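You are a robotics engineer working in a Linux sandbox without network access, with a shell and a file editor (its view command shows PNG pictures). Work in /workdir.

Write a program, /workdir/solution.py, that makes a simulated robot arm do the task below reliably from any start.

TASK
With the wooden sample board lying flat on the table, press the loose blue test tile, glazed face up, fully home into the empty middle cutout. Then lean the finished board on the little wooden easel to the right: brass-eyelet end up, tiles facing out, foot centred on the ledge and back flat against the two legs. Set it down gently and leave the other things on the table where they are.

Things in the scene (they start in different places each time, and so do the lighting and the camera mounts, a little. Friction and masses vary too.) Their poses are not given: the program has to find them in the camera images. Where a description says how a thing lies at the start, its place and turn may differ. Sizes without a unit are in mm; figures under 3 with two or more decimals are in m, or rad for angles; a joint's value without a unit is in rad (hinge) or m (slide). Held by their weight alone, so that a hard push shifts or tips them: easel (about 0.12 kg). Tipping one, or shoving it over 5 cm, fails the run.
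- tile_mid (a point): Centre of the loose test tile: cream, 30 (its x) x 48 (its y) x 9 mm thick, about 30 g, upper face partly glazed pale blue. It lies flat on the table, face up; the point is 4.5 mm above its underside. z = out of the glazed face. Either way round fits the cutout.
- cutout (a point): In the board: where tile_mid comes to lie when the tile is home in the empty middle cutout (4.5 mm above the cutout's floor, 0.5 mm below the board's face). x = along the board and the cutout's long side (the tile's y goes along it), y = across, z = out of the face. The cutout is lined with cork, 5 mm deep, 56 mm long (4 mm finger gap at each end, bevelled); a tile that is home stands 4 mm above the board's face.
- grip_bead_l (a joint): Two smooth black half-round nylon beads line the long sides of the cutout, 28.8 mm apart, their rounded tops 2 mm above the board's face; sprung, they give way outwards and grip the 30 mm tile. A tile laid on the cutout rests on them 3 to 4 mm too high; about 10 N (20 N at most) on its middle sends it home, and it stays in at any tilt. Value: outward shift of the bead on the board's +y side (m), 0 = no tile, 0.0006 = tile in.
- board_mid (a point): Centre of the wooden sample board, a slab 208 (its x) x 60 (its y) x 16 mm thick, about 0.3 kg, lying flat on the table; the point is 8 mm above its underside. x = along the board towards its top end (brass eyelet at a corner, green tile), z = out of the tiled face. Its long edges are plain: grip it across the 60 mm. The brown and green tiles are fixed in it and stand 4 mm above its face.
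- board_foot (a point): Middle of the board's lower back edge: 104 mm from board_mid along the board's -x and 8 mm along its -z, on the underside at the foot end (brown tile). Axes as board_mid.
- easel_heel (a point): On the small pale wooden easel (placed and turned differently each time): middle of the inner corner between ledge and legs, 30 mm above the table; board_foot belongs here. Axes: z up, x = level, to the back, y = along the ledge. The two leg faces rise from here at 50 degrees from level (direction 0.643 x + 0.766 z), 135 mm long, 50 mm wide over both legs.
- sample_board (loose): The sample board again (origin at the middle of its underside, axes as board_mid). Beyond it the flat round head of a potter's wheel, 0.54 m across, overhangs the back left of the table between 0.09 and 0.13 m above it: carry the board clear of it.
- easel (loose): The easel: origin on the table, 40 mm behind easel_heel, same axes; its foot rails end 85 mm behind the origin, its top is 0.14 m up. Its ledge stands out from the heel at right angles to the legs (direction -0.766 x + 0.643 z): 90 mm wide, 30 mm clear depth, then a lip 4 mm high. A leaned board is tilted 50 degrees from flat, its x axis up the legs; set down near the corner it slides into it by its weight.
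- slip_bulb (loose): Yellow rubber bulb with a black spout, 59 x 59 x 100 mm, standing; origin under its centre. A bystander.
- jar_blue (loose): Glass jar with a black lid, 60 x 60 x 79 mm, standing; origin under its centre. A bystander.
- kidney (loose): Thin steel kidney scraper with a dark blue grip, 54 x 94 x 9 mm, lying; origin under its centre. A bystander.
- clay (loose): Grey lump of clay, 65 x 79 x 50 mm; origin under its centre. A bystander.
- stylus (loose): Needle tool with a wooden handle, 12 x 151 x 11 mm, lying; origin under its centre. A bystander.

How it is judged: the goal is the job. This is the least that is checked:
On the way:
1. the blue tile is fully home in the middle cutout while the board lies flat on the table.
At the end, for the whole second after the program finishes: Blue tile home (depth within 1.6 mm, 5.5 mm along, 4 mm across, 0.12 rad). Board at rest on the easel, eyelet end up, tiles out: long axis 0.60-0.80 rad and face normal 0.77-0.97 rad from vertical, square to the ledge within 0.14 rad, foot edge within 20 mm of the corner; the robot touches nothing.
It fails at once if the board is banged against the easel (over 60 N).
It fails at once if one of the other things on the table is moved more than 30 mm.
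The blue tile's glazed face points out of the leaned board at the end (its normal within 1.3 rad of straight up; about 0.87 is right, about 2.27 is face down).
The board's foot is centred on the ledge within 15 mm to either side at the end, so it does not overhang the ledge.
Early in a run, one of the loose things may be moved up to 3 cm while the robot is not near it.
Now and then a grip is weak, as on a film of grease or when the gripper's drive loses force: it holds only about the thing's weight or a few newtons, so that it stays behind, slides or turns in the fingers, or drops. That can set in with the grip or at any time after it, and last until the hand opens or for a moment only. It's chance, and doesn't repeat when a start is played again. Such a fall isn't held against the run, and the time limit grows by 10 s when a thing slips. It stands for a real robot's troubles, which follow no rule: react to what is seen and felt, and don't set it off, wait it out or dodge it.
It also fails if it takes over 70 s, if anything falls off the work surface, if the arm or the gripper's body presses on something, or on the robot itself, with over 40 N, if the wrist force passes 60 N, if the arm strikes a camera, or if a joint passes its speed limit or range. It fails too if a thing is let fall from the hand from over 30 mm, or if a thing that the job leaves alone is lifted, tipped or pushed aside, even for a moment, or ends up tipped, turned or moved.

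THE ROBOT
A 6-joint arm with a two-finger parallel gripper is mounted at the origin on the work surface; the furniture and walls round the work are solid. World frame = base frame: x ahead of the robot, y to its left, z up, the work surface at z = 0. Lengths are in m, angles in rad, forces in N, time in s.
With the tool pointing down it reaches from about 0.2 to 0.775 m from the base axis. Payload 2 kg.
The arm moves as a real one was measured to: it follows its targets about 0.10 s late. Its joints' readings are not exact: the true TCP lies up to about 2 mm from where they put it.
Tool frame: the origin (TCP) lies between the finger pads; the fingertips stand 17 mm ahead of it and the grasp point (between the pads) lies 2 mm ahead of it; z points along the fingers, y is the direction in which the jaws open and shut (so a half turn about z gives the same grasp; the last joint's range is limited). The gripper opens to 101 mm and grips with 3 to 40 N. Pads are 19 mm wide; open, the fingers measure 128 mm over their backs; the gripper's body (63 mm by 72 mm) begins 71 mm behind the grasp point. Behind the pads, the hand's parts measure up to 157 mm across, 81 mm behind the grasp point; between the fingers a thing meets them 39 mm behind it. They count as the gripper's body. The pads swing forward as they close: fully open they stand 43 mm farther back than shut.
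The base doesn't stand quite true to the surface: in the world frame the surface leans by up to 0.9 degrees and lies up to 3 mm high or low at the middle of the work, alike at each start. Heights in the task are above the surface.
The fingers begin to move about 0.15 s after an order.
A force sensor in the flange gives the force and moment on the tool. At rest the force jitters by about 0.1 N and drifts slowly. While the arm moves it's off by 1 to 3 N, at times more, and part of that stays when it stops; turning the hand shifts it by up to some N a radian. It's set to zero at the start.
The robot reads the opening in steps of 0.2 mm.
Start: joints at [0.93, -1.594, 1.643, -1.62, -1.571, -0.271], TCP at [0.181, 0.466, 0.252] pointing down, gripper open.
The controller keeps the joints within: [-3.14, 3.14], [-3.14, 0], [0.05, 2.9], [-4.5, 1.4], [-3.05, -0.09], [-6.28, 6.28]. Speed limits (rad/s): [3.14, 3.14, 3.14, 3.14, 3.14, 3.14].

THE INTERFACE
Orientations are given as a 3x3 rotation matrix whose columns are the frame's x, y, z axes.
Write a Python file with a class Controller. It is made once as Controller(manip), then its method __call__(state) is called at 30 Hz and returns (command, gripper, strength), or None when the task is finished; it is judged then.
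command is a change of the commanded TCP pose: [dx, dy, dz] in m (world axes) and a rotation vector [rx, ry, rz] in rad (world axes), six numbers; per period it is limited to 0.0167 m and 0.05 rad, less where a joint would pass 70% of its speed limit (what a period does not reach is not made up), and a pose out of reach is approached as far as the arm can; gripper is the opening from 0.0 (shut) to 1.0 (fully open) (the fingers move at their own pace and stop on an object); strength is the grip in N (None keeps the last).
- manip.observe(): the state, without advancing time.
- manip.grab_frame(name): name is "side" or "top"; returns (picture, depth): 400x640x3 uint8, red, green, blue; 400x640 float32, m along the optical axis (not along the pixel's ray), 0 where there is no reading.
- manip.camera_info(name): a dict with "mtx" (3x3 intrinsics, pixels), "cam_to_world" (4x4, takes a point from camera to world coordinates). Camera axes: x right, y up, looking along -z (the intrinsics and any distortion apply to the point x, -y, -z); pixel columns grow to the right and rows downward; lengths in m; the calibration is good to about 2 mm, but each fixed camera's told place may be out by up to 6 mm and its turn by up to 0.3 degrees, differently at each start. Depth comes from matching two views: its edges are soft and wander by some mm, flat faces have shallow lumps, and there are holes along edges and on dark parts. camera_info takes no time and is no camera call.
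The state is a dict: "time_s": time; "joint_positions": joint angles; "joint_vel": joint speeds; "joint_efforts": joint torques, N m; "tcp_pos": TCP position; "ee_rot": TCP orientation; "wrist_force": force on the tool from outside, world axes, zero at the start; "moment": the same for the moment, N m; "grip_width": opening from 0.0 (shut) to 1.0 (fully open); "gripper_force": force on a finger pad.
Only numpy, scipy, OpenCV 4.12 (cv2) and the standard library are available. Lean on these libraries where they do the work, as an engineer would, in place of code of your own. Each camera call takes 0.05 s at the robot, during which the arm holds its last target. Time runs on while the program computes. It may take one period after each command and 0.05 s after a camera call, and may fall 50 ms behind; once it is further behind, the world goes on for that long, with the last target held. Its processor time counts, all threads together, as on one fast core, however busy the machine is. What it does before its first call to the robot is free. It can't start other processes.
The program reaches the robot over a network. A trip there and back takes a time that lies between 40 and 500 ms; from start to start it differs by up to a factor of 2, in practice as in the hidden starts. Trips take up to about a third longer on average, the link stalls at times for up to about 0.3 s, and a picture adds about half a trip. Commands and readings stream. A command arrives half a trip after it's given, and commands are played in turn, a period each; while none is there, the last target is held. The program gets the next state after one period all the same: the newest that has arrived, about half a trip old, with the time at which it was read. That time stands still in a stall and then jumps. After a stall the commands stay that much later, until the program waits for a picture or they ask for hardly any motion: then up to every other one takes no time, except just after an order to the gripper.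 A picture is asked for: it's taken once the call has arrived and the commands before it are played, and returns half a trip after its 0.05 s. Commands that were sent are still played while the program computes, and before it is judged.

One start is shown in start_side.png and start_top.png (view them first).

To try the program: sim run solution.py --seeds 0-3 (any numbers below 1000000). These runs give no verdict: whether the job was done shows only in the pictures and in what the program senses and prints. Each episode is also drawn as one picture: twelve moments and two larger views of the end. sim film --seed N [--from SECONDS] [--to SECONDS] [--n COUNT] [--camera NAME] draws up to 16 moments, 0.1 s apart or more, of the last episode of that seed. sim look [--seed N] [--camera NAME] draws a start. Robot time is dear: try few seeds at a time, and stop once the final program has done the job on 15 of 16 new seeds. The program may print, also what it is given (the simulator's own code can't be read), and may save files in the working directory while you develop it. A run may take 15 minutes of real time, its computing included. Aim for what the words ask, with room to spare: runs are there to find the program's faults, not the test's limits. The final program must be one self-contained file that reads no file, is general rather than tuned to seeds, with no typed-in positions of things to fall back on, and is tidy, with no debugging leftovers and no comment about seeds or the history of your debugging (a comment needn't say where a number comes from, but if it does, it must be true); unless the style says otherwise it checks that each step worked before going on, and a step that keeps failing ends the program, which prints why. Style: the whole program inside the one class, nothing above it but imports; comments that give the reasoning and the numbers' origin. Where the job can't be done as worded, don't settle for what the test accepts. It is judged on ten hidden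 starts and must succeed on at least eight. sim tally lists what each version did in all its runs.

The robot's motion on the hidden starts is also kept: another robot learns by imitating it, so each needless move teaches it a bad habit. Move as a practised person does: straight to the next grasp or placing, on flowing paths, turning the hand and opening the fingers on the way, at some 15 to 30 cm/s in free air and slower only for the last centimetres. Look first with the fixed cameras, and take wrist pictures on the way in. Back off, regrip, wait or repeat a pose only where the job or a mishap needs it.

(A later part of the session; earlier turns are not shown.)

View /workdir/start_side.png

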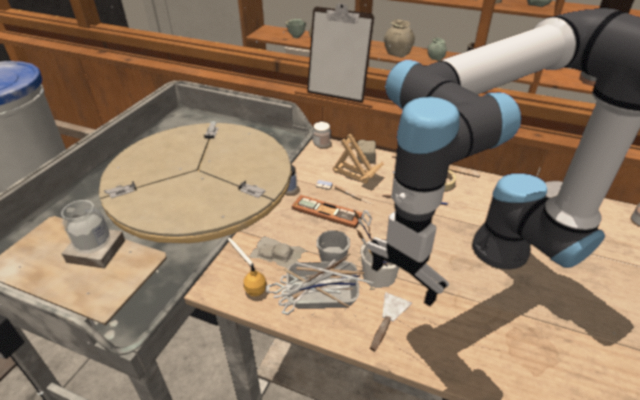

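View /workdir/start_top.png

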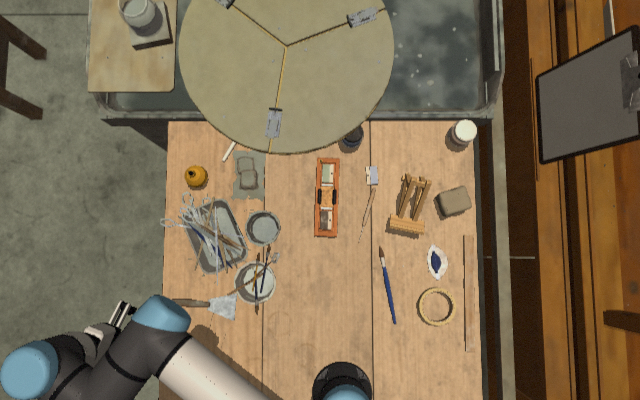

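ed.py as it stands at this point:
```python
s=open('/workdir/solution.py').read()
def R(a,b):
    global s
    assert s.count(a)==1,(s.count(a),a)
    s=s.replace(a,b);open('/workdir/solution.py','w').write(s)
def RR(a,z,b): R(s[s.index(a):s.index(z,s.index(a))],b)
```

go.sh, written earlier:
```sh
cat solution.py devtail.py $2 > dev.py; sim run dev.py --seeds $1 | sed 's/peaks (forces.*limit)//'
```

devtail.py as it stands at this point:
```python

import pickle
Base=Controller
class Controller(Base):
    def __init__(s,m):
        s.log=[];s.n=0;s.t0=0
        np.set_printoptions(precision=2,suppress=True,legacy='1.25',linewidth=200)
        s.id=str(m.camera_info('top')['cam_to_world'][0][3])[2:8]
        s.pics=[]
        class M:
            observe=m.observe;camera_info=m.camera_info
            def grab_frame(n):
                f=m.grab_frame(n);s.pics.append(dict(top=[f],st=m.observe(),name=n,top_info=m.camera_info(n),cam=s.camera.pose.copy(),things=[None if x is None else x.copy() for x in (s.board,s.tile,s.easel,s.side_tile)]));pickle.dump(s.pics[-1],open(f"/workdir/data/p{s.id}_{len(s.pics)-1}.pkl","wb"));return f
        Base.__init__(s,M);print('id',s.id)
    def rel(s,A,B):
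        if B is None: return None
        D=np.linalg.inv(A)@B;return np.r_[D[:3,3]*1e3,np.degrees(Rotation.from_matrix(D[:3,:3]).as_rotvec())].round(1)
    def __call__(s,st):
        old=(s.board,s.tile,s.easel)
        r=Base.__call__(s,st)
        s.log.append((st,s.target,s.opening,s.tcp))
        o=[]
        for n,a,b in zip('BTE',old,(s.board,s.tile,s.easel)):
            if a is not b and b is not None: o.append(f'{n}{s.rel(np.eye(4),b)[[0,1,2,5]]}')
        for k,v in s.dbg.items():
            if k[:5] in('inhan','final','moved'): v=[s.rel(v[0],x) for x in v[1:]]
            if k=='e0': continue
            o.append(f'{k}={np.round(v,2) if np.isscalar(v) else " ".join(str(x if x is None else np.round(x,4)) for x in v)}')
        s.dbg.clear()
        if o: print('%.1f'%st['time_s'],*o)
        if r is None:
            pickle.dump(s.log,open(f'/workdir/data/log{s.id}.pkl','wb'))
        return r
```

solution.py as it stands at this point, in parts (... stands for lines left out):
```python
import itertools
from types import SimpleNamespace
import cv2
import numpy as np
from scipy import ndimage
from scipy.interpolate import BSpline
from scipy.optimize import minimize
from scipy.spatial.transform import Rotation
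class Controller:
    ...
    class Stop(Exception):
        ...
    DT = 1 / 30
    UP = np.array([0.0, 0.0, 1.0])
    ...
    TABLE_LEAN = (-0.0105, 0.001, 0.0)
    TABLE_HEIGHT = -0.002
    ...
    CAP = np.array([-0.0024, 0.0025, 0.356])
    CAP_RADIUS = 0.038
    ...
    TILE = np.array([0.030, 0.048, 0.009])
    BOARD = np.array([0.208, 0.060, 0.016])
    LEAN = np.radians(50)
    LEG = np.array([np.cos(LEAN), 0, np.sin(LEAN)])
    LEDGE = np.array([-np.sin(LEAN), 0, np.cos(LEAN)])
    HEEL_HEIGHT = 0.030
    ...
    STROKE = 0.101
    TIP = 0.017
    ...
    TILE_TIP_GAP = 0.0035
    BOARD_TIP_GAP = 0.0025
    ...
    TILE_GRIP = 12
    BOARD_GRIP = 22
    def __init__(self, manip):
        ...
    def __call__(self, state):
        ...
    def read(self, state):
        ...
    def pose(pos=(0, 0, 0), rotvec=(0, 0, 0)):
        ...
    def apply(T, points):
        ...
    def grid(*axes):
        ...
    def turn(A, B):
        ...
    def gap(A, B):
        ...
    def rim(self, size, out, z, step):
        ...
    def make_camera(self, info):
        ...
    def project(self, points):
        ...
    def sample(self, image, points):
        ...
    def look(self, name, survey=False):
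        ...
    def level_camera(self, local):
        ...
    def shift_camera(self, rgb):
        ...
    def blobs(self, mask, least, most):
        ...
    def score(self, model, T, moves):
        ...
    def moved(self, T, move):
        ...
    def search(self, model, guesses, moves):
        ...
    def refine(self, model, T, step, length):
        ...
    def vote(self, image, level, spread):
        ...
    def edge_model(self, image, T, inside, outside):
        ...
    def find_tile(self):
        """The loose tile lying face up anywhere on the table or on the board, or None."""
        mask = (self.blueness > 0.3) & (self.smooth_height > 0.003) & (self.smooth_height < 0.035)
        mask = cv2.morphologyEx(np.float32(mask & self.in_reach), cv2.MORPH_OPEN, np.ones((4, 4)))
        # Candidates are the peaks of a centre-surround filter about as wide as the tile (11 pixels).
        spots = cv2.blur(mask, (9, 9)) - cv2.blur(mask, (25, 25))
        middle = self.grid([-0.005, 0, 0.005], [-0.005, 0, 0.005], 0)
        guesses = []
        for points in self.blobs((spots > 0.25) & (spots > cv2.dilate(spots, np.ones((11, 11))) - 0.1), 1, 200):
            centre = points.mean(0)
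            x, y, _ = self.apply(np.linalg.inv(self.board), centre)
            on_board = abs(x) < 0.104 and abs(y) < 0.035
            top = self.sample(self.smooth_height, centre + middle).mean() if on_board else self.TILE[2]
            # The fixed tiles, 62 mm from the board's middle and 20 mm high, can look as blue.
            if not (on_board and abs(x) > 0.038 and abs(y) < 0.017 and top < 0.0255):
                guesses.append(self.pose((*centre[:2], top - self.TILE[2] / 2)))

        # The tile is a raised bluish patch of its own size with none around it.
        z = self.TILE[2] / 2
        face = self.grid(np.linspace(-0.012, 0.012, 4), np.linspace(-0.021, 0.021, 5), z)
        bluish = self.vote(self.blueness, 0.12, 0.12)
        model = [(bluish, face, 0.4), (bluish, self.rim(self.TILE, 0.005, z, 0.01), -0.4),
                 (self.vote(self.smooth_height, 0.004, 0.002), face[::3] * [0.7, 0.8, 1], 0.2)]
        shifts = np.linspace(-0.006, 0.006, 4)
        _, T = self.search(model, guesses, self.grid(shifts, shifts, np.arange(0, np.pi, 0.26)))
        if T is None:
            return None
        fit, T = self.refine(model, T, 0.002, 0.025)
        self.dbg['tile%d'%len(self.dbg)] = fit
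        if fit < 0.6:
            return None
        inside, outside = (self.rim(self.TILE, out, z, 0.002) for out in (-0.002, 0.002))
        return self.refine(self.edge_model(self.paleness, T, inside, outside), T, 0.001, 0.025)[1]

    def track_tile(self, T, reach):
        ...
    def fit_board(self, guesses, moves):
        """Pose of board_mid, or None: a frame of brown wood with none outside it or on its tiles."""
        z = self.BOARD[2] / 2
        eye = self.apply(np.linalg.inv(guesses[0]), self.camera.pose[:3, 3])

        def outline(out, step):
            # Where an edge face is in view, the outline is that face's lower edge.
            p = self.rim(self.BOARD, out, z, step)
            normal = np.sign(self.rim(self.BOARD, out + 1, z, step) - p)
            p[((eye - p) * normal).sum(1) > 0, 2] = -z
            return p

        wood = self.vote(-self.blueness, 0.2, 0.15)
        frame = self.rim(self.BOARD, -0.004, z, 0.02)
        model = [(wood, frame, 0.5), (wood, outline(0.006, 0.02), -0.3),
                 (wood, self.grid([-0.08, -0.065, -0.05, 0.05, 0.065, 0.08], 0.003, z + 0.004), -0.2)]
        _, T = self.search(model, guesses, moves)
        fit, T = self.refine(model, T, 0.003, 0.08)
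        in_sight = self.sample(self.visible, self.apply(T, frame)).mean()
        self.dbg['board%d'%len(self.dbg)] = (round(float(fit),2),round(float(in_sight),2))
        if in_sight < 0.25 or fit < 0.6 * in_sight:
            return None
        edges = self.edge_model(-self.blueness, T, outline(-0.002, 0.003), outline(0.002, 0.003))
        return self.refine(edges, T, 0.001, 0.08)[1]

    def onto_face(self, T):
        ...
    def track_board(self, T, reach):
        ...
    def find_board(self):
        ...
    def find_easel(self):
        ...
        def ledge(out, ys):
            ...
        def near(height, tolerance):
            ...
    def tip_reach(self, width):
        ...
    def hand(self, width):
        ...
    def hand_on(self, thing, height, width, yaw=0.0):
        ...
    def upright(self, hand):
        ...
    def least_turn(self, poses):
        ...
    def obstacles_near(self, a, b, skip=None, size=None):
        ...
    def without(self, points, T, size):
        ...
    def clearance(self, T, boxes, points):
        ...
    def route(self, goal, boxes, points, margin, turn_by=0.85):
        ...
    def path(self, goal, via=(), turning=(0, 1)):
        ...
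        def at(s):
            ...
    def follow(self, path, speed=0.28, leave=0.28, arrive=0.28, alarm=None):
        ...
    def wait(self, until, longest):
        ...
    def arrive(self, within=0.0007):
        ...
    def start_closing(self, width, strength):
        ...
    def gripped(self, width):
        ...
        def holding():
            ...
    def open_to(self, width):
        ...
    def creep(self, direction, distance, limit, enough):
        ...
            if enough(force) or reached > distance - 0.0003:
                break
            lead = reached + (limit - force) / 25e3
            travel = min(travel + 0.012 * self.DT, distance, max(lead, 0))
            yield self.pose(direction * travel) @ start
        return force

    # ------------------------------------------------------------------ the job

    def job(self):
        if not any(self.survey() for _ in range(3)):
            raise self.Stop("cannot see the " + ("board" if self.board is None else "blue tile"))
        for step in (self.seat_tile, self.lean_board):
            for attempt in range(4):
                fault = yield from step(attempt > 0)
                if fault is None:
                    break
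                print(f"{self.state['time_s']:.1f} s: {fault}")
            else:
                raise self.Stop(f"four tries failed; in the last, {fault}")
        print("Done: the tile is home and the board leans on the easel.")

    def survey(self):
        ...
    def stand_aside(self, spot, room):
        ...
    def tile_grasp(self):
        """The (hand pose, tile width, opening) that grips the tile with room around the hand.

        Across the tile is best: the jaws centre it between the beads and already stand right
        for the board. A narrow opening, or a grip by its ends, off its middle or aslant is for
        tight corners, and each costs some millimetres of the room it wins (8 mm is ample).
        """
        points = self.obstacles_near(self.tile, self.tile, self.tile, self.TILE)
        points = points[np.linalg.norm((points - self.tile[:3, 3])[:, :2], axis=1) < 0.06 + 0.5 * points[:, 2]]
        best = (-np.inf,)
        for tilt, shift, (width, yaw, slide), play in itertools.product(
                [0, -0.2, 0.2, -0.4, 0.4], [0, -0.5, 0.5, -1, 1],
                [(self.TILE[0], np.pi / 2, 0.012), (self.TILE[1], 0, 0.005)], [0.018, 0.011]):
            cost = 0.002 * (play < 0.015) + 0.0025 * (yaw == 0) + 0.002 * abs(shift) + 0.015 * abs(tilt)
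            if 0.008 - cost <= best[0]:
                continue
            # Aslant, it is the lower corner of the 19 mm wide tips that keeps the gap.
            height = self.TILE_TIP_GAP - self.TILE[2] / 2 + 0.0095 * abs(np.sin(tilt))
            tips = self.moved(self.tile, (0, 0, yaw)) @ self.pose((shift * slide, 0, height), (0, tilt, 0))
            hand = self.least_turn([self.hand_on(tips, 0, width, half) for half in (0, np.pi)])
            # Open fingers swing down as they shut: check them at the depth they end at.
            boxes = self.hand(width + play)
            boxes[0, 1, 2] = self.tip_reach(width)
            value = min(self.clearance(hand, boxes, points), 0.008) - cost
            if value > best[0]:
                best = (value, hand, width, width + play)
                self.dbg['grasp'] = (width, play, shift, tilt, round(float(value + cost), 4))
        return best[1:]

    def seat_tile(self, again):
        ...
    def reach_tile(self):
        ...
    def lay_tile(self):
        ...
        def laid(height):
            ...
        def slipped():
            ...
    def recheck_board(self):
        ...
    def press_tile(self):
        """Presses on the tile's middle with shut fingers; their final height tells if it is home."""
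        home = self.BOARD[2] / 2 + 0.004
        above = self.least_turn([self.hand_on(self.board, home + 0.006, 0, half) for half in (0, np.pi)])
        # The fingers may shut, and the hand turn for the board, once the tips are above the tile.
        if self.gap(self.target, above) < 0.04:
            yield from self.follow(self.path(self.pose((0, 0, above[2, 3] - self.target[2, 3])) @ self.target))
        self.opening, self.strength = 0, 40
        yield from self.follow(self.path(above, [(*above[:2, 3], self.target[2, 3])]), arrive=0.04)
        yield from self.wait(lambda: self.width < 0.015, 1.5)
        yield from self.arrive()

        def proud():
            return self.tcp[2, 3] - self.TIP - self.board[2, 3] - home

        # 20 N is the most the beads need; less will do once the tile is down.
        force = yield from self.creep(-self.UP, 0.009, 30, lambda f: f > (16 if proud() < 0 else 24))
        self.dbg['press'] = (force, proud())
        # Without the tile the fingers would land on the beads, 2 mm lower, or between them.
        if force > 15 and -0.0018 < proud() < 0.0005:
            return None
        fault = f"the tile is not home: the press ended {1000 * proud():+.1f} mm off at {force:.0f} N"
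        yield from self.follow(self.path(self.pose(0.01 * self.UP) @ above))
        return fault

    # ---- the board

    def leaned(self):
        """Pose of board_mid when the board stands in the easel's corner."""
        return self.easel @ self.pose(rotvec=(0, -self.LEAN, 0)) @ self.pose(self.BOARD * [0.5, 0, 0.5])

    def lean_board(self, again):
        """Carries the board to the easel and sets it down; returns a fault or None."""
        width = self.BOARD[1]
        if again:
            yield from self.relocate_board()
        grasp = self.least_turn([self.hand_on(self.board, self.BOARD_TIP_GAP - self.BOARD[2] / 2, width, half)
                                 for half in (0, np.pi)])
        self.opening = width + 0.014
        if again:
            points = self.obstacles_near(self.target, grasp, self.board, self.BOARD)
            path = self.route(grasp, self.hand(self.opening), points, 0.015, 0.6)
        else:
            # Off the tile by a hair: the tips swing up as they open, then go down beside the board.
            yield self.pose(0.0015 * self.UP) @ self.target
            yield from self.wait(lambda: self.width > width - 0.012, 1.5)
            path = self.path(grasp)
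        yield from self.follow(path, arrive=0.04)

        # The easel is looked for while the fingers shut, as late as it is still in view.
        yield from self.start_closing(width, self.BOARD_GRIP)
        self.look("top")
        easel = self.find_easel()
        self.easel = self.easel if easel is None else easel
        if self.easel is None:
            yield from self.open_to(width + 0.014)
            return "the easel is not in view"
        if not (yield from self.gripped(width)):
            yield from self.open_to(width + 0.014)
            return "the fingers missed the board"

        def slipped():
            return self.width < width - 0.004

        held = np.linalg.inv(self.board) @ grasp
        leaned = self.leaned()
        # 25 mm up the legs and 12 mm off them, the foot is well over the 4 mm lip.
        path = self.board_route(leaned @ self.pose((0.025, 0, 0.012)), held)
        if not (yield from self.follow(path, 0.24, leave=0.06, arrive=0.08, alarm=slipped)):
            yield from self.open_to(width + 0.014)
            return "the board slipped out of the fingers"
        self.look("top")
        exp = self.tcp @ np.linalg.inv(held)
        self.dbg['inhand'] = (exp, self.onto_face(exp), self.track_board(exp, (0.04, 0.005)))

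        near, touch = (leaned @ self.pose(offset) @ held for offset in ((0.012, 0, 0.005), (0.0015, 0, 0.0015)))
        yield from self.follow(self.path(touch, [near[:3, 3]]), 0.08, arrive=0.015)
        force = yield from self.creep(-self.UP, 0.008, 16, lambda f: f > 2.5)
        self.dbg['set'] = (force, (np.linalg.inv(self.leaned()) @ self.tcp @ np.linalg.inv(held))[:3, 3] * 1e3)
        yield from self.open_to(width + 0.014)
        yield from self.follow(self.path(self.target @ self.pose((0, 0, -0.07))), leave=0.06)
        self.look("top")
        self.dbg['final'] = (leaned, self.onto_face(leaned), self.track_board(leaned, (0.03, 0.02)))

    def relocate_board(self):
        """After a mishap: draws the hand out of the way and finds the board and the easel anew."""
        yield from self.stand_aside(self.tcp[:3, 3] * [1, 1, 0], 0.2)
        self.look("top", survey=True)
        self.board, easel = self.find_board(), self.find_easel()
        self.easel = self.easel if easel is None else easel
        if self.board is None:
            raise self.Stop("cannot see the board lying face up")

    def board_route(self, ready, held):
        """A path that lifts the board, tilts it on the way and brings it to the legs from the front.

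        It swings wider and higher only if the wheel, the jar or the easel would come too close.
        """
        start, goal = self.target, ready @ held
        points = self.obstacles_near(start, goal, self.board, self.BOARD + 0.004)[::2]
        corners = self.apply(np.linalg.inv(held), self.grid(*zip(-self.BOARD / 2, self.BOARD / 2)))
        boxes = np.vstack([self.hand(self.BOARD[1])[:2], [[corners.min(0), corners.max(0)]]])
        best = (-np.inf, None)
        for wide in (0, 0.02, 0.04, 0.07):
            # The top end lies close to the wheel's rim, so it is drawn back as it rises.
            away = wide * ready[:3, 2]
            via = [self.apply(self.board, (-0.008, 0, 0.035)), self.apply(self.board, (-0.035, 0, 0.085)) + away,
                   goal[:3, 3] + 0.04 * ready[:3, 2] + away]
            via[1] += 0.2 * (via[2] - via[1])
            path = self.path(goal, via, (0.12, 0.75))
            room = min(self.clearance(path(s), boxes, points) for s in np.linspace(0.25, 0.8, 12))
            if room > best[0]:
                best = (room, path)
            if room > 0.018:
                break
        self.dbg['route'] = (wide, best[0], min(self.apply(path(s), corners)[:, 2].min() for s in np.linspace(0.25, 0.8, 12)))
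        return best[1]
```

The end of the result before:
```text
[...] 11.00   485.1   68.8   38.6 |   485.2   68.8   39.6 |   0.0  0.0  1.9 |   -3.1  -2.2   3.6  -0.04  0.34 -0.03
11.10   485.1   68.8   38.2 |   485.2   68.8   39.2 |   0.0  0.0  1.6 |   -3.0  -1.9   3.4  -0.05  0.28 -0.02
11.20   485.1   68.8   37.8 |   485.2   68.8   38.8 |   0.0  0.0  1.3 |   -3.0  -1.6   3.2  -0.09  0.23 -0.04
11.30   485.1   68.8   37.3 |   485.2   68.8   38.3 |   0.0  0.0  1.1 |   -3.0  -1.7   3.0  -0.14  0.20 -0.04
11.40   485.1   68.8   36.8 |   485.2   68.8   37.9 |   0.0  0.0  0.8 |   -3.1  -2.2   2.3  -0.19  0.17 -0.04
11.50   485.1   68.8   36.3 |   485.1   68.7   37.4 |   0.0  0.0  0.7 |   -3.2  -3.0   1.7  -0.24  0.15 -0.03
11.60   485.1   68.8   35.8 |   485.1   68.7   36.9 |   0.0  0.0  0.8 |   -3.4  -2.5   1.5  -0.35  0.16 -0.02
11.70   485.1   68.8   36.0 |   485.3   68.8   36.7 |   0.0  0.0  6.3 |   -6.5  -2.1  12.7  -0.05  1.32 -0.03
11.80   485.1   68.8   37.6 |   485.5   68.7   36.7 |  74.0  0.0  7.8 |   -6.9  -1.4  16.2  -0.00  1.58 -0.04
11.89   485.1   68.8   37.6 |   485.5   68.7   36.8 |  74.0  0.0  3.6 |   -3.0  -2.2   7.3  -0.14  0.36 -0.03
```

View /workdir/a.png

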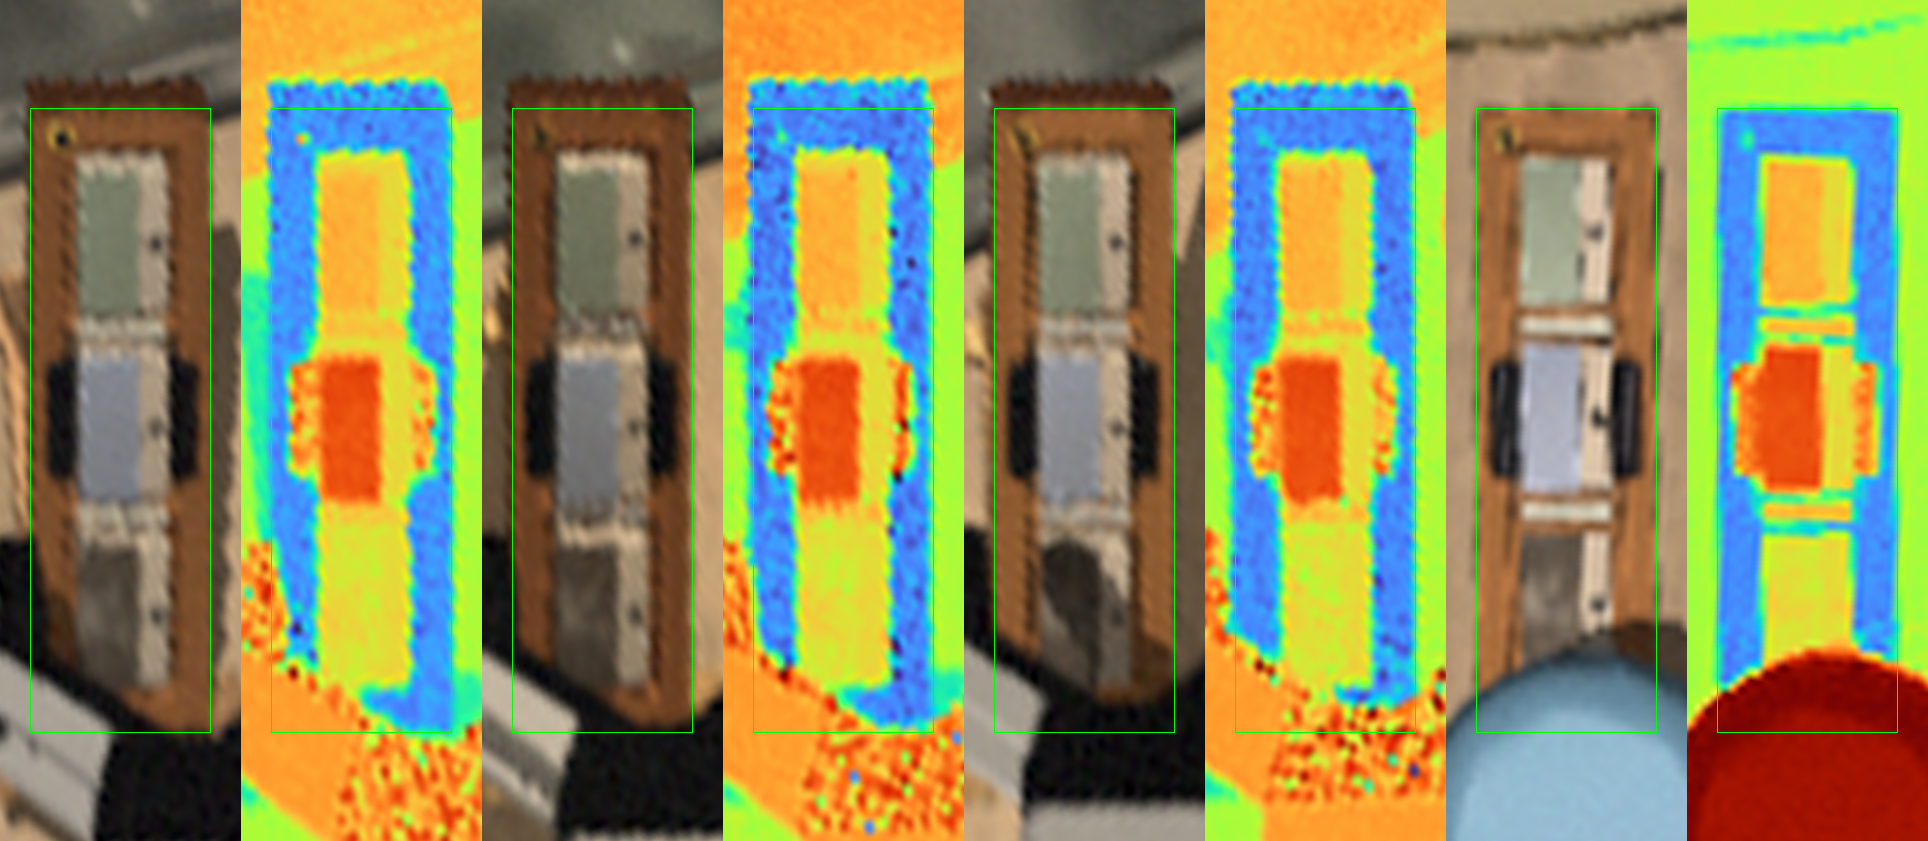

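```bash
cd /workdir; python3 - <<'E'
from ed import R,RR
RR("    def creep","    # ------------------------------------------------------------------ the job",'''    def feel_down(self, distance, lead, enough):
        """Lowers the hand until enough(upward force), by `distance` at most; returns that force.

        Readings come late and the arm is stiff (about 20 N for each millimetre that it is held
        off its target), so the force is bounded by never leading the last reading by over `lead`.
        """
        start, zero, travel, force = self.target, self.force[2], 0.0, 0.0
        for _ in range(int((2 + distance / 0.004) / self.DT)):
            force = self.force[2] - zero
            reached = start[2, 3] - self.tcp[2, 3]
            if enough(force) or reached > distance - 0.0003:
                break
            travel = min(travel + 0.012 * self.DT, distance, max(reached + lead, 0))
            yield self.pose(-travel * self.UP) @ start
        return force

''')
RR("        # 20 N is the most","        fault = f",'''        # 20 N is the most the beads need; less will do once the tile is down.
        force = yield from self.feel_down(0.009, 0.0015, lambda f: f > (12 if proud() < 0 else 22))
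        self.dbg['press'] = (force, proud())
        # Without the tile the fingers would land on the beads, 2 mm lower, or between them.
        if force > 12 and -0.0013 < proud() < 0.0004:
            return None
''')
R('''        edges = self.edge_model(-self.blueness, T, outline(-0.002, 0.003), outline(0.002, 0.003))
''','''        edges = self.edge_model(-self.blueness, T, outline(-0.002, 0.003), outline(0.002, 0.003))
        # With one end hidden the first fit is loose along the board, so that way is searched again.
        _, T = self.search(edges, [T], self.grid(np.linspace(-0.014, 0.014, 15), 0, 0))
''')
R("fit < 0.6 * in_sight","fit < 0.52 * in_sight")
R('''        return self.refine(self.edge_model(self.paleness, T, inside, outside), T, 0.001, 0.025)[1]
''','''        if T[2, 3] > self.BOARD[2]:
            # The white labels at the cutout's ends can pass for part of the tile, but not for glaze.
            glaze = self.edge_model(self.blueness, T, inside, outside) + [(self.blueness, face, 1)]
            _, T = self.search(glaze, [T], self.grid(0, np.linspace(-0.012, 0.012, 17), 0))
        return self.refine(self.edge_model(self.paleness, T, inside, outside), T, 0.001, 0.025)[1]
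''')
R('''                guesses.append(self.pose((*centre[:2], top - self.TILE[2] / 2)))
''','''                # On the board it is taken to lie no lower than the face: that keeps the fingers off the beads.
                guesses.append(self.pose((*centre[:2], max(top, 0.025 * on_board) - self.TILE[2] / 2)))
''')
R('''< 0.06 + 0.5 * points[:, 2]]
''','''< 0.06 + 0.5 * points[:, 2]]
        if self.tile[2, 3] > self.BOARD[2]:
            points = self.without(points, self.board, self.BOARD)
''')
RR("    def lean_board","    def board_route",'''    def lean_board(self, again):
        """Carries the board to the easel and sets it down; returns a fault or None."""
        if again:
            yield from self.relocate_board()
        fault = (yield from self.grip_board(again)) or (yield from self.set_board_down())
        yield from self.open_to(self.BOARD[1] + 0.014)
        # Straight back along the fingers, which also opens the top camera's view of the board.
        yield from self.follow(self.path(self.target @ self.pose((0, 0, -0.07))), leave=0.06)
        return fault or self.inspect()

    def relocate_board(self):
        """After a mishap: draws the hand out of the way and finds the board anew."""
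        spot = self.apply(self.tcp, (0, 0, 0.07)) * [1, 1, 0]
        for room in (0.12, 0.25):
            yield from self.stand_aside(spot, room)
            self.look("top", survey=True)
            board = self.find_board()
            if board is not None:
                self.board = board
                return
        raise self.Stop("cannot see the board lying face up")

    def board_grasp(self):
        """The (hand pose, opening) that grips the board across its middle, or as near to that as
        the things beside it allow."""
        width = self.BOARD[1]
        points = self.obstacles_near(self.board, self.board, self.board, self.BOARD)
        # The plane of a propped board is known only from depth, so it is gripped less deep.
        height = self.BOARD_TIP_GAP - self.BOARD[2] / 2 + 0.002 * (self.board[2, 3] > 0.01)
        best = (-np.inf,)
        for shift, play in itertools.product([0, -0.012, 0.012, -0.024, 0.024], [0.014, 0.008]):
            cost = 0.001 * (play < 0.01) + 0.15 * abs(shift)
            if 0.002 - cost > best[0]:
                spot = self.moved(self.board, (shift, 0, 0))
                hand = self.least_turn([self.hand_on(spot, height, width, half) for half in (0, np.pi)])
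                value = min(self.clearance(hand, self.hand(width + play), points), 0.002) - cost
                best = max(best, (value, hand, width + play), key=lambda option: option[0])
        self.dbg['bgrasp'] = (best[0], best[2])
        # Tilted away from the robot or far to a side, the wrist would have to reach over the clutter.
        if best[0] < -0.008 or self.board[0, 2] > 0.4 or abs(self.board[1, 2]) > 0.55:
            raise self.Stop("the board lies where the fingers cannot get at it")
        return best[1:]

    def grip_board(self, again):
        width = self.BOARD[1]
        if not again:
            # Off the tile by a hair: the tips swing up as they open, then go down beside the board.
            yield self.pose(0.002 * self.UP) @ self.target
        grasp, self.opening = self.board_grasp()
        if again:
            points = self.obstacles_near(self.target, grasp, self.board, self.BOARD)
            path = self.route(grasp, self.hand(self.opening), points, 0.015, 0.6)
        else:
            yield from self.wait(lambda: self.width > width - 0.012, 1.5)
            path = self.path(grasp)
        yield from self.follow(path, arrive=0.04)

        # The easel is looked for while the fingers shut, as late as it is still in view.
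        yield from self.start_closing(width, self.BOARD_GRIP)
        self.look("top")
        easel = self.find_easel()
        self.easel = self.easel if easel is None else easel
        if self.easel is None:
            return "the easel is not in view"
        return None if (yield from self.gripped(width)) else "the fingers did not get a firm hold of the board"

    def set_board_down(self):
        """Carries the gripped board over and lowers it until the easel takes its weight."""
        def slipped():
            return self.width < self.BOARD[1] - 0.004

        held = np.linalg.inv(self.board) @ self.target
        leaned = self.leaned()
        # 25 mm up the legs and 16 mm off them, the foot is well over the 4 mm lip.
        path = self.board_route(leaned @ self.pose((0.025, 0, 0.016)), held)
        if not (yield from self.follow(path, 0.24, leave=0.06, arrive=0.08, alarm=slipped)):
            return "the board slipped out of the fingers"

        # A board that has slid or turned in the fingers is placed as it is now held, and as that
        # is less well known, the hand starts feeling for the ledge from higher up.
        self.look("top")
        expected = self.tcp @ np.linalg.inv(held)
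        seen = self.sight_board(expected)
        self.dbg['inhand'] = (expected, seen)
        above = 0.004
        if seen is None or self.gap(seen, expected) > 0.004:
            print(f"{self.state['time_s']:.1f} s: the board has shifted in the fingers")
            held, above = held if seen is None else np.linalg.inv(seen) @ self.tcp, 0.016

        # Ledge and legs form a V. Straight down into it, the board loads the light easel without
        # pushing it along; 2.5 N is most of the board's weight.
        yield from self.follow(self.path(self.pose(above * self.UP) @ leaned @ held), 0.08, arrive=0.015)
        force = yield from self.feel_down(2 * above + 0.002, 0.0012, lambda f: f > 2.5)
        self.dbg['set'] = (force, (np.linalg.inv(self.leaned()) @ self.tcp @ np.linalg.inv(held))[:3, 3] * 1e3)
        return None

    def sight_board(self, expected):
        """The pose of a tilted board whose upper half is in view, or None.

        Depth gives its plane only to some 3 mm and 0.07 rad, so the expected plane is kept
        unless the depth clearly differs from it.
        """
        change = np.linalg.inv(expected) @ self.onto_face(expected)
        upper = np.array([0.06, 0, 0])
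        rise, pitch = self.apply(change, upper)[2], -np.arcsin(change[2, 0])
        self.dbg['plane%d'%len(self.dbg)] = (rise, pitch)
        if abs(rise) > 0.0045 or abs(pitch) > 0.14:
            expected = (expected @ self.pose(upper + rise * self.UP, (0, pitch * (abs(pitch) > 0.1), 0))
                        @ self.pose(-upper))
        return self.track_board(expected, (0.025, 0.01))

    def inspect(self):
        """Checks the finished work from the top; returns a fault or None."""
        self.look("top")
        leaned = self.leaned()
        seen = self.sight_board(leaned)
        self.dbg['final'] = (leaned, seen)
        if seen is None or self.gap(seen, leaned) > 0.010 or np.linalg.norm(self.turn(seen, leaned)) > 0.09:
            return "the board does not stand square in the easel's corner"
        cutout = self.grid(np.linspace(-0.018, 0.018, 7), np.linspace(-0.011, 0.011, 5), 0.012)
        self.dbg['glaze'] = self.sample(self.blueness, self.apply(seen, cutout)).mean()
        if self.sample(self.blueness, self.apply(seen, cutout)).mean() < 0.1:
            raise self.Stop("the board is on the easel, but the blue tile is no longer in it")
        return None

''')
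R('''        start, goal = self.target, ready @ held
''','''        start, goal = self.target, ready @ held
        if self.gap(start, goal) < 0.05 and np.linalg.norm(self.turn(start, goal)) < 0.35:
            # It is on the easel already and only needs lifting and straightening.
            return self.path(goal, [start[:3, 3] + 0.025 * self.UP], (0.3, 1))
''')
R('''            raise self.Stop("cannot see the " + ("board" if self.board is None else "blue tile"))
''','''            raise self.Stop("cannot see the " + ("board" if self.board is None else "blue tile"))
''')
R('''            if board is not None:
                self.board = board
                return
''','''            if board is not None:
                easel = self.find_easel()
                self.board, self.easel = board, self.easel if easel is None else easel
                return
''')
E
python3 - <<'E'
s=open('/workdir/devtail.py').read()
s=s.replace("        o=[]\n","""        o=[]
        hold=s.opening>0.01 and s.width>s.opening+.009 and s.width<s.opening+.0125
        s.hn=getattr(s,'hn',0)+1 if hold else 0
        if s.hn>4 and st['gripper_force']<.6*s.strength and s.hn%6==0: o.append('WEAK %.1f'%st['gripper_force'])
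""",1).replace("np.round(v,2) if","round(float(v),2) if")
open('/workdir/devtail.py','w').write(s)
E
sh go.sh 3-10 | cut -c1-200
```

```text
seed 3: ran (18.43 s, 0.07 s of it while the program computed)
  : {'wrist_N': 21.17, 'joint_speed': 0.4}
  printed:
    id 377132
    0.0 B[489.6  94.4   8.    2.9] T[ 400.5 -148.1    4.5   75.8] board0=1.0 1.0 tile1=0.83 side2=0.71 board3=0.71 1.0 grasp=0.03 0.018 0 0 0.008
    3.8 side0=0.65 moved=[ 2.2 -0.7  0.   0.   0.  -0. ] grasp=0.03 0.018 0 0 0.008
    4.9 B[489.   95.5   8.    2.9] board0=1.0 1.0
    6.9 board0=0.54 0.9 movedB=[-1.9  0.3  0.   0.   0.  -2.6]
    7.7 T[488.9  95.5  23.   92.9]
    10.0 press=14.0479 -0.0003
    10.0 bgrasp=0.002 0.074
    11.3 E[ 553.6 -191.2   30.   -23.3] easel=0.79
    11.6 route=0.07 0.0221 0.0529
    14.4 plane0=-0.0012 -0.04 board1=0.47 0.47 inhand=[-1.1  0.1 -0.  -0.   0.   0.1]
    15.9 set=4.1391 [-0.47 -0.01 -0.23]
    Done: the tile is home and the board leans on the easel.
    16.9 plane0=-0.0022 0.01 board1=0.58 0.6 final=[-0.3  0.8 -0.   0.  -0.  -0.3] glaze=0.4
seed 4: ran (20.12 s, 0.24 s of it while the program computed)
  : {'wrist_N': 20.12, 'joint_speed': 0.43}
  printed:
    id 377773
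    0.0 B[494.   48.9   8.  -14.7] T[ 434.8 -192.4    4.5  148.9] board0=1.0 1.0 tile1=0.86 side2=0.72 board3=0.76 1.0 grasp=0.048 0.018 0 0 0.008
    4.2 side0=0.66 moved=[0.7 0.  0.  0.  0.  0. ] grasp=0.048 0.018 0 0 0.008
    5.4 B[498.9  47.3   8.  -14.8] board0=1.0 1.0
    7.8 board0=0.62 0.82 movedB=[ 0.3 -1.7  0.   0.   0.  -0.7]
    8.6 T[498.9  47.4  21.   75.2]
    11.8 press=12.2307 -0.0003
    11.8 bgrasp=0.002 0.074
    13.1 E[ 567.5 -214.9   30.   -23.1] easel=0.83
    13.4 route=0.07 0.0204 0.0532
    16.1 plane0=-0.001 -0.0252 board1=0.48 0.5 inhand=[-2.7 -1.2 -0.   0.  -0.  -0.1]
    17.5 set=4.0108 [0.54 0.06 0.7 ]
    Done: the tile is home and the board leans on the easel.
    18.6 plane0=-0.0012 0.0151 board1=0.56 0.6 final=[-2.  -1.2 -0.   0.  -0.   0. ] glaze=0.37
seed 5: ran (16.87 s, 0.07 s of it while the program computed)
  : {'wrist_N': 17.97, 'joint_speed': 0.4}
  printed:
    id 352222
    0.0 B[489.9  68.8   8.   -7.6] T[409.9 -89.8   4.5  97.4] board0=1.0 1.0 tile1=0.93 side2=0.66 board3=0.92 1.0 grasp=0.03 0.018 0 0 0.008
    3.4 side0=0.59 moved=[-0.8  1.5  0.   0.   0.  -0. ] grasp=0.03 0.018 0 0 0.008
    4.4 B[509.9  56.5   8.   -7.6] board0=1.0 1.0
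    6.1 board0=0.81 0.88 movedB=[ 0.9  1.1  0.   0.   0.  -0.2]
    6.9 T[509.9  56.4  20.8  82.4]
    8.8 press=13.9627 -0.0003
    8.8 bgrasp=0.002 0.074
    10.1 E[ 463.4 -174.7   30.   -22.9] easel=0.79
    10.4 route=0.07 0.0135 0.0531
    12.9 plane0=-0.0014 -0.0241 board1=0.46 0.47 inhand=[-3.  -0.7 -0.   0.   0.   0. ]
    14.3 set=2.5112 [0.01 0.02 0.16]
    Done: the tile is home and the board leans on the easel.
    15.3 plane0=-0.0012 0.0141 board1=0.62 0.67 final=[-2.2 -0.7  0.   0.  -0.  -0. ] glaze=0.33
seed 6: ran (17.67 s, 0.15 s of it while the program computed)
  : {'wrist_N': 20.09, 'joint_speed': 0.44}
  printed:
    id 360003
    0.0 B[478.2  64.5   8.   -4.1] T[ 448.6 -158.     4.5  163.1] board0=1.0 1.0 tile1=0.83 side2=0.73 board3=0.76 1.0 grasp=0.03 0.018 0 0 0.008
    0.9 WEAK 0.0
    3.6 side0=0.7 moved=[ 1.7 -1.8  0.   0.   0.  -0. ] grasp=0.03 0.018 0 0 0.008
    4.7 B[481.8  67.9   8.   -4.1] board0=1.0 1.0
    7.0 board0=0.66 0.9 movedB=[-0.4  0.1  0.   0.   0.  -1.2]
    7.8 T[481.6  67.9  20.8  85.9]
    9.7 press=12.6556 -0.0003
    9.8 bgrasp=0.002 0.074
    11.0 E[ 552.6 -153.8   30.   -20.8] easel=0.81
    11.3 route=0 0.0211 0.0404
    13.6 plane0=-0.001 0.0229 board1=0.47 0.46 inhand=[-0.9  1.9  0.  -0.   0.  -0. ]
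    15.2 set=4.3895 [-1.05  0.01 -0.7 ]
    Done: the tile is home and the board leans on the easel.
    16.2 plane0=-0.0021 0.0032 board1=0.59 0.67 final=[-0.7  2.   0.   0.   0.   0.3] glaze=0.36
seed 7: ran (19.88 s, 0.06 s of it while the program computed)
  : {'wrist_N': 26.32, 'joint_speed': 0.4}
  printed:
    id 376903
    0.0 B[484.3  60.5   8.   -9.2] T[ 411.3 -150.     4.5   -1.2] board0=1.0 1.0 tile1=0.92 side2=0.64 board3=0.85 1.0 grasp=0.048 0.018 0 0 0.008
    3.7 side0=0.4 moved=[-1.5  1.5  0.   0.   0.   0. ] grasp=0.048 0.018 0 0 0.008
    4.8 B[489.1  63.1   8.   -9.3] board0=1.0 1.0
    7.3 board0=0.69 0.83 movedB=[ 1.1 -4.7  0.   0.   0.   1.9]
    8.1 T[489.   63.1  21.5  80.7]
    11.3 press=13.5409 -0.0003
    11.4 bgrasp=0.002 0.074
    12.9 E[ 519.6 -176.8   30.   -10.5] easel=0.82
    13.3 route=0.02 0.0186 0.0443
    15.6 plane0=-0.0001 -0.0136 board1=0.48 0.52 inhand=[-0.2  0.6 -0.   0.   0.  -0.4]
    17.3 set=3.4028 [-0.62  0.01 -0.37]
    Done: the tile is home and the board leans on the easel.
    18.4 plane0=-0.0019 -0.0062 board1=0.62 0.67 final=[-0.7  0.7  0.  -0.   0.  -0.1] glaze=0.42
seed 8: ran (25.11 s, 0.07 s of it while the program computed)
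  : {'wrist_N': 43.41, 'joint_speed': 0.39}
  printed:
    id 351086
    0.0 B[488.4   3.9   8.    9.9] T[ 402.3 -199.3    4.5  137.9] board0=1.0 1.0 tile1=0.89 side2=0.72 board3=0.67 1.0 grasp=0.03 0.018 0 0 0.008
    3.7 T[ 422.2 -189.9    4.5  137.9] side0=0.58 moved=[-10.5 -15.3   0.    0.    0.   -0. ] grasp=0.03 0.018 0 0 0.008
    4.9 B[490.4   9.    8.    9.8] board0=1.0 1.0
    6.8 B[502.6   8.1   8.    9.8] board0=0.56 0.93 movedB=[11.9 -3.   0.   0.   0.  -0.7]
    7.7 T[503.    8.1  21.3  99.8]
    9.5 press=22.6686 0.0029
    9.8 s: the tile is not home: the press ended +2.9 mm off at 23 N
    10.9 B[489.7   8.2   8.    9.8] T[492.    9.7  20.5   9. ] board0=0.76 0.73 tile1=0.86 side2=0.42 board3=0.6 1.0 grasp=0.03 0.018 0 0 0.008
    13.2 side0=0.38 moved=[-0.  1.  0.  0.  0. -0.] grasp=0.03 0.018 0 0 0.008
    14.3 board0=0.11 0.09
    14.7 T[495.   10.2  23.    9. ]
    15.1 s: the tile slipped out of the fingers
    16.2 B[486.7   8.2   8.    9.9] T[480.2   8.   20.5   8.1] board0=0.75 0.73 tile1=0.8 side2=0.42 board3=0.64 1.0 grasp=0.03 0.018 0 0 0.008
    17.6 side0=0.4 moved=[-0.5 -2.   0.   0.   0.   0. ] grasp=0.03 0.018 0 0 0.008
    18.8 board0=0.18 0.19
    19.6 s: the fingers missed the tile
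    20.6 B[485.3   7.7   8.    9.9] T[478.3   7.3  20.5   6.6] board0=0.76 0.73 tile1=0.81 side2=0.42 board3=0.66 1.0 grasp=0.03 0.018 0 0 0.008
    21.9 side0=0.41 moved=[ 0.2 -2.   0.   0.   0.  -0. ] grasp=0.03 0.018 0 0 0.008
    23.0 board0=0.2 0.22
    23.8 s: the fingers missed the tile
    Stopped: four tries failed; in the last, the fingers missed the tile
seed 9: ran (18.62 s, 0.19 s of it while the program computed)
  : {'wrist_N': 21.37, 'joint_speed': 0.44}
  printed:
    id 349821
    0.0 B[498.1  85.9   8.    9.4] T[ 445.6 -131.5    4.5  167.3] board0=1.0 1.0 tile1=0.9 side2=0.74 board3=0.85 1.0 grasp=0.048 0.018 0 0 0.008
    3.8 T[ 431.2 -114.6    4.5  167.3] side0=0.58 moved=[ 15.2 -16.    0.    0.    0.   -0. ] grasp=0.048 0.018 0 0 0.008
    4.8 B[495.   83.9   8.    9.4] board0=1.0 1.0
    7.0 board0=0.72 0.85 movedB=[ 0.2 -5.6  0.   0.   0.   5. ]
    7.8 T[495.1  83.8  20.8  99.4]
    10.8 press=15.5365 -0.0003
    10.9 bgrasp=0.002 0.074
    12.1 E[ 497.5 -163.1   30.    -9.7] easel=0.84
    12.4 route=0.02 0.02 0.044
    14.7 plane0=-0.0029 -0.0602 board1=0.46 0.5 inhand=[-2.  -0.2  0.   0.  -0.   0.2]
    16.1 set=4.3777 [-0.01  0.05  0.1 ]
    Done: the tile is home and the board leans on the easel.
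    17.1 plane0=-0.0024 0.0303 board1=0.62 0.67 final=[-1.2  0.9  0.  -0.   0.  -0.3] glaze=0.41
seed 10: ran (18.8 s, 0.09 s of it while the program computed)
  : {'wrist_N': 20.29, 'joint_speed': 0.4}
  printed:
    id 364837
    0.0 B[474.2 104.7   8.   11.2] T[ 447.8 -145.1    4.5   81.7] board0=0.99 1.0 tile1=0.91 side2=0.71 board3=0.49 1.0 grasp=0.03 0.018 0 0 0.008
    3.9 side0=0.66 moved=[0.7 0.7 0.  0.  0.  0. ] grasp=0.03 0.018 0 0 0.008
    5.0 B[476.5 110.    8.   11.2] board0=0.99 1.0
    8.5 T[476.5 110.   22.8 101.2]
    10.7 press=13.4083 -0.0002
    10.7 bgrasp=0.002 0.074
    12.0 E[ 511.3 -152.8   30.   -16.1] easel=0.79
    12.4 route=0 0.027 0.0403
    14.7 plane0=-0.0021 -0.0164 board1=0.47 0.47 inhand=[-2.5 -0.1  0.  -0.  -0.   0. ]
    16.3 set=3.9249 [-0.18  0.03  0.01]
    Done: the tile is home and the board leans on the easel.
    17.3 plane0=-0.0024 0.0368 board1=0.62 0.67 final=[-1.9  0.3  0.   0.  -0.  -0.2] glaze=0.39
seed 3 drawn, picture: /workdir/pics/film_71_3.png
seed 4 drawn, picture: /workdir/pics/film_71_4.png
seed 5 drawn, picture: /workdir/pics/film_71_5.png
seed 6 drawn, picture: /workdir/pics/film_71_6.png
seed 7 drawn, picture: /workdir/pics/film_71_7.png
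seed 8 drawn, picture: /workdir/pics/film_71_8.png
seed 9 drawn, picture: /workdir/pics/film_71_9.png
seed 10 drawn, picture: /workdir/pics/film_71_10.png
8 run
```

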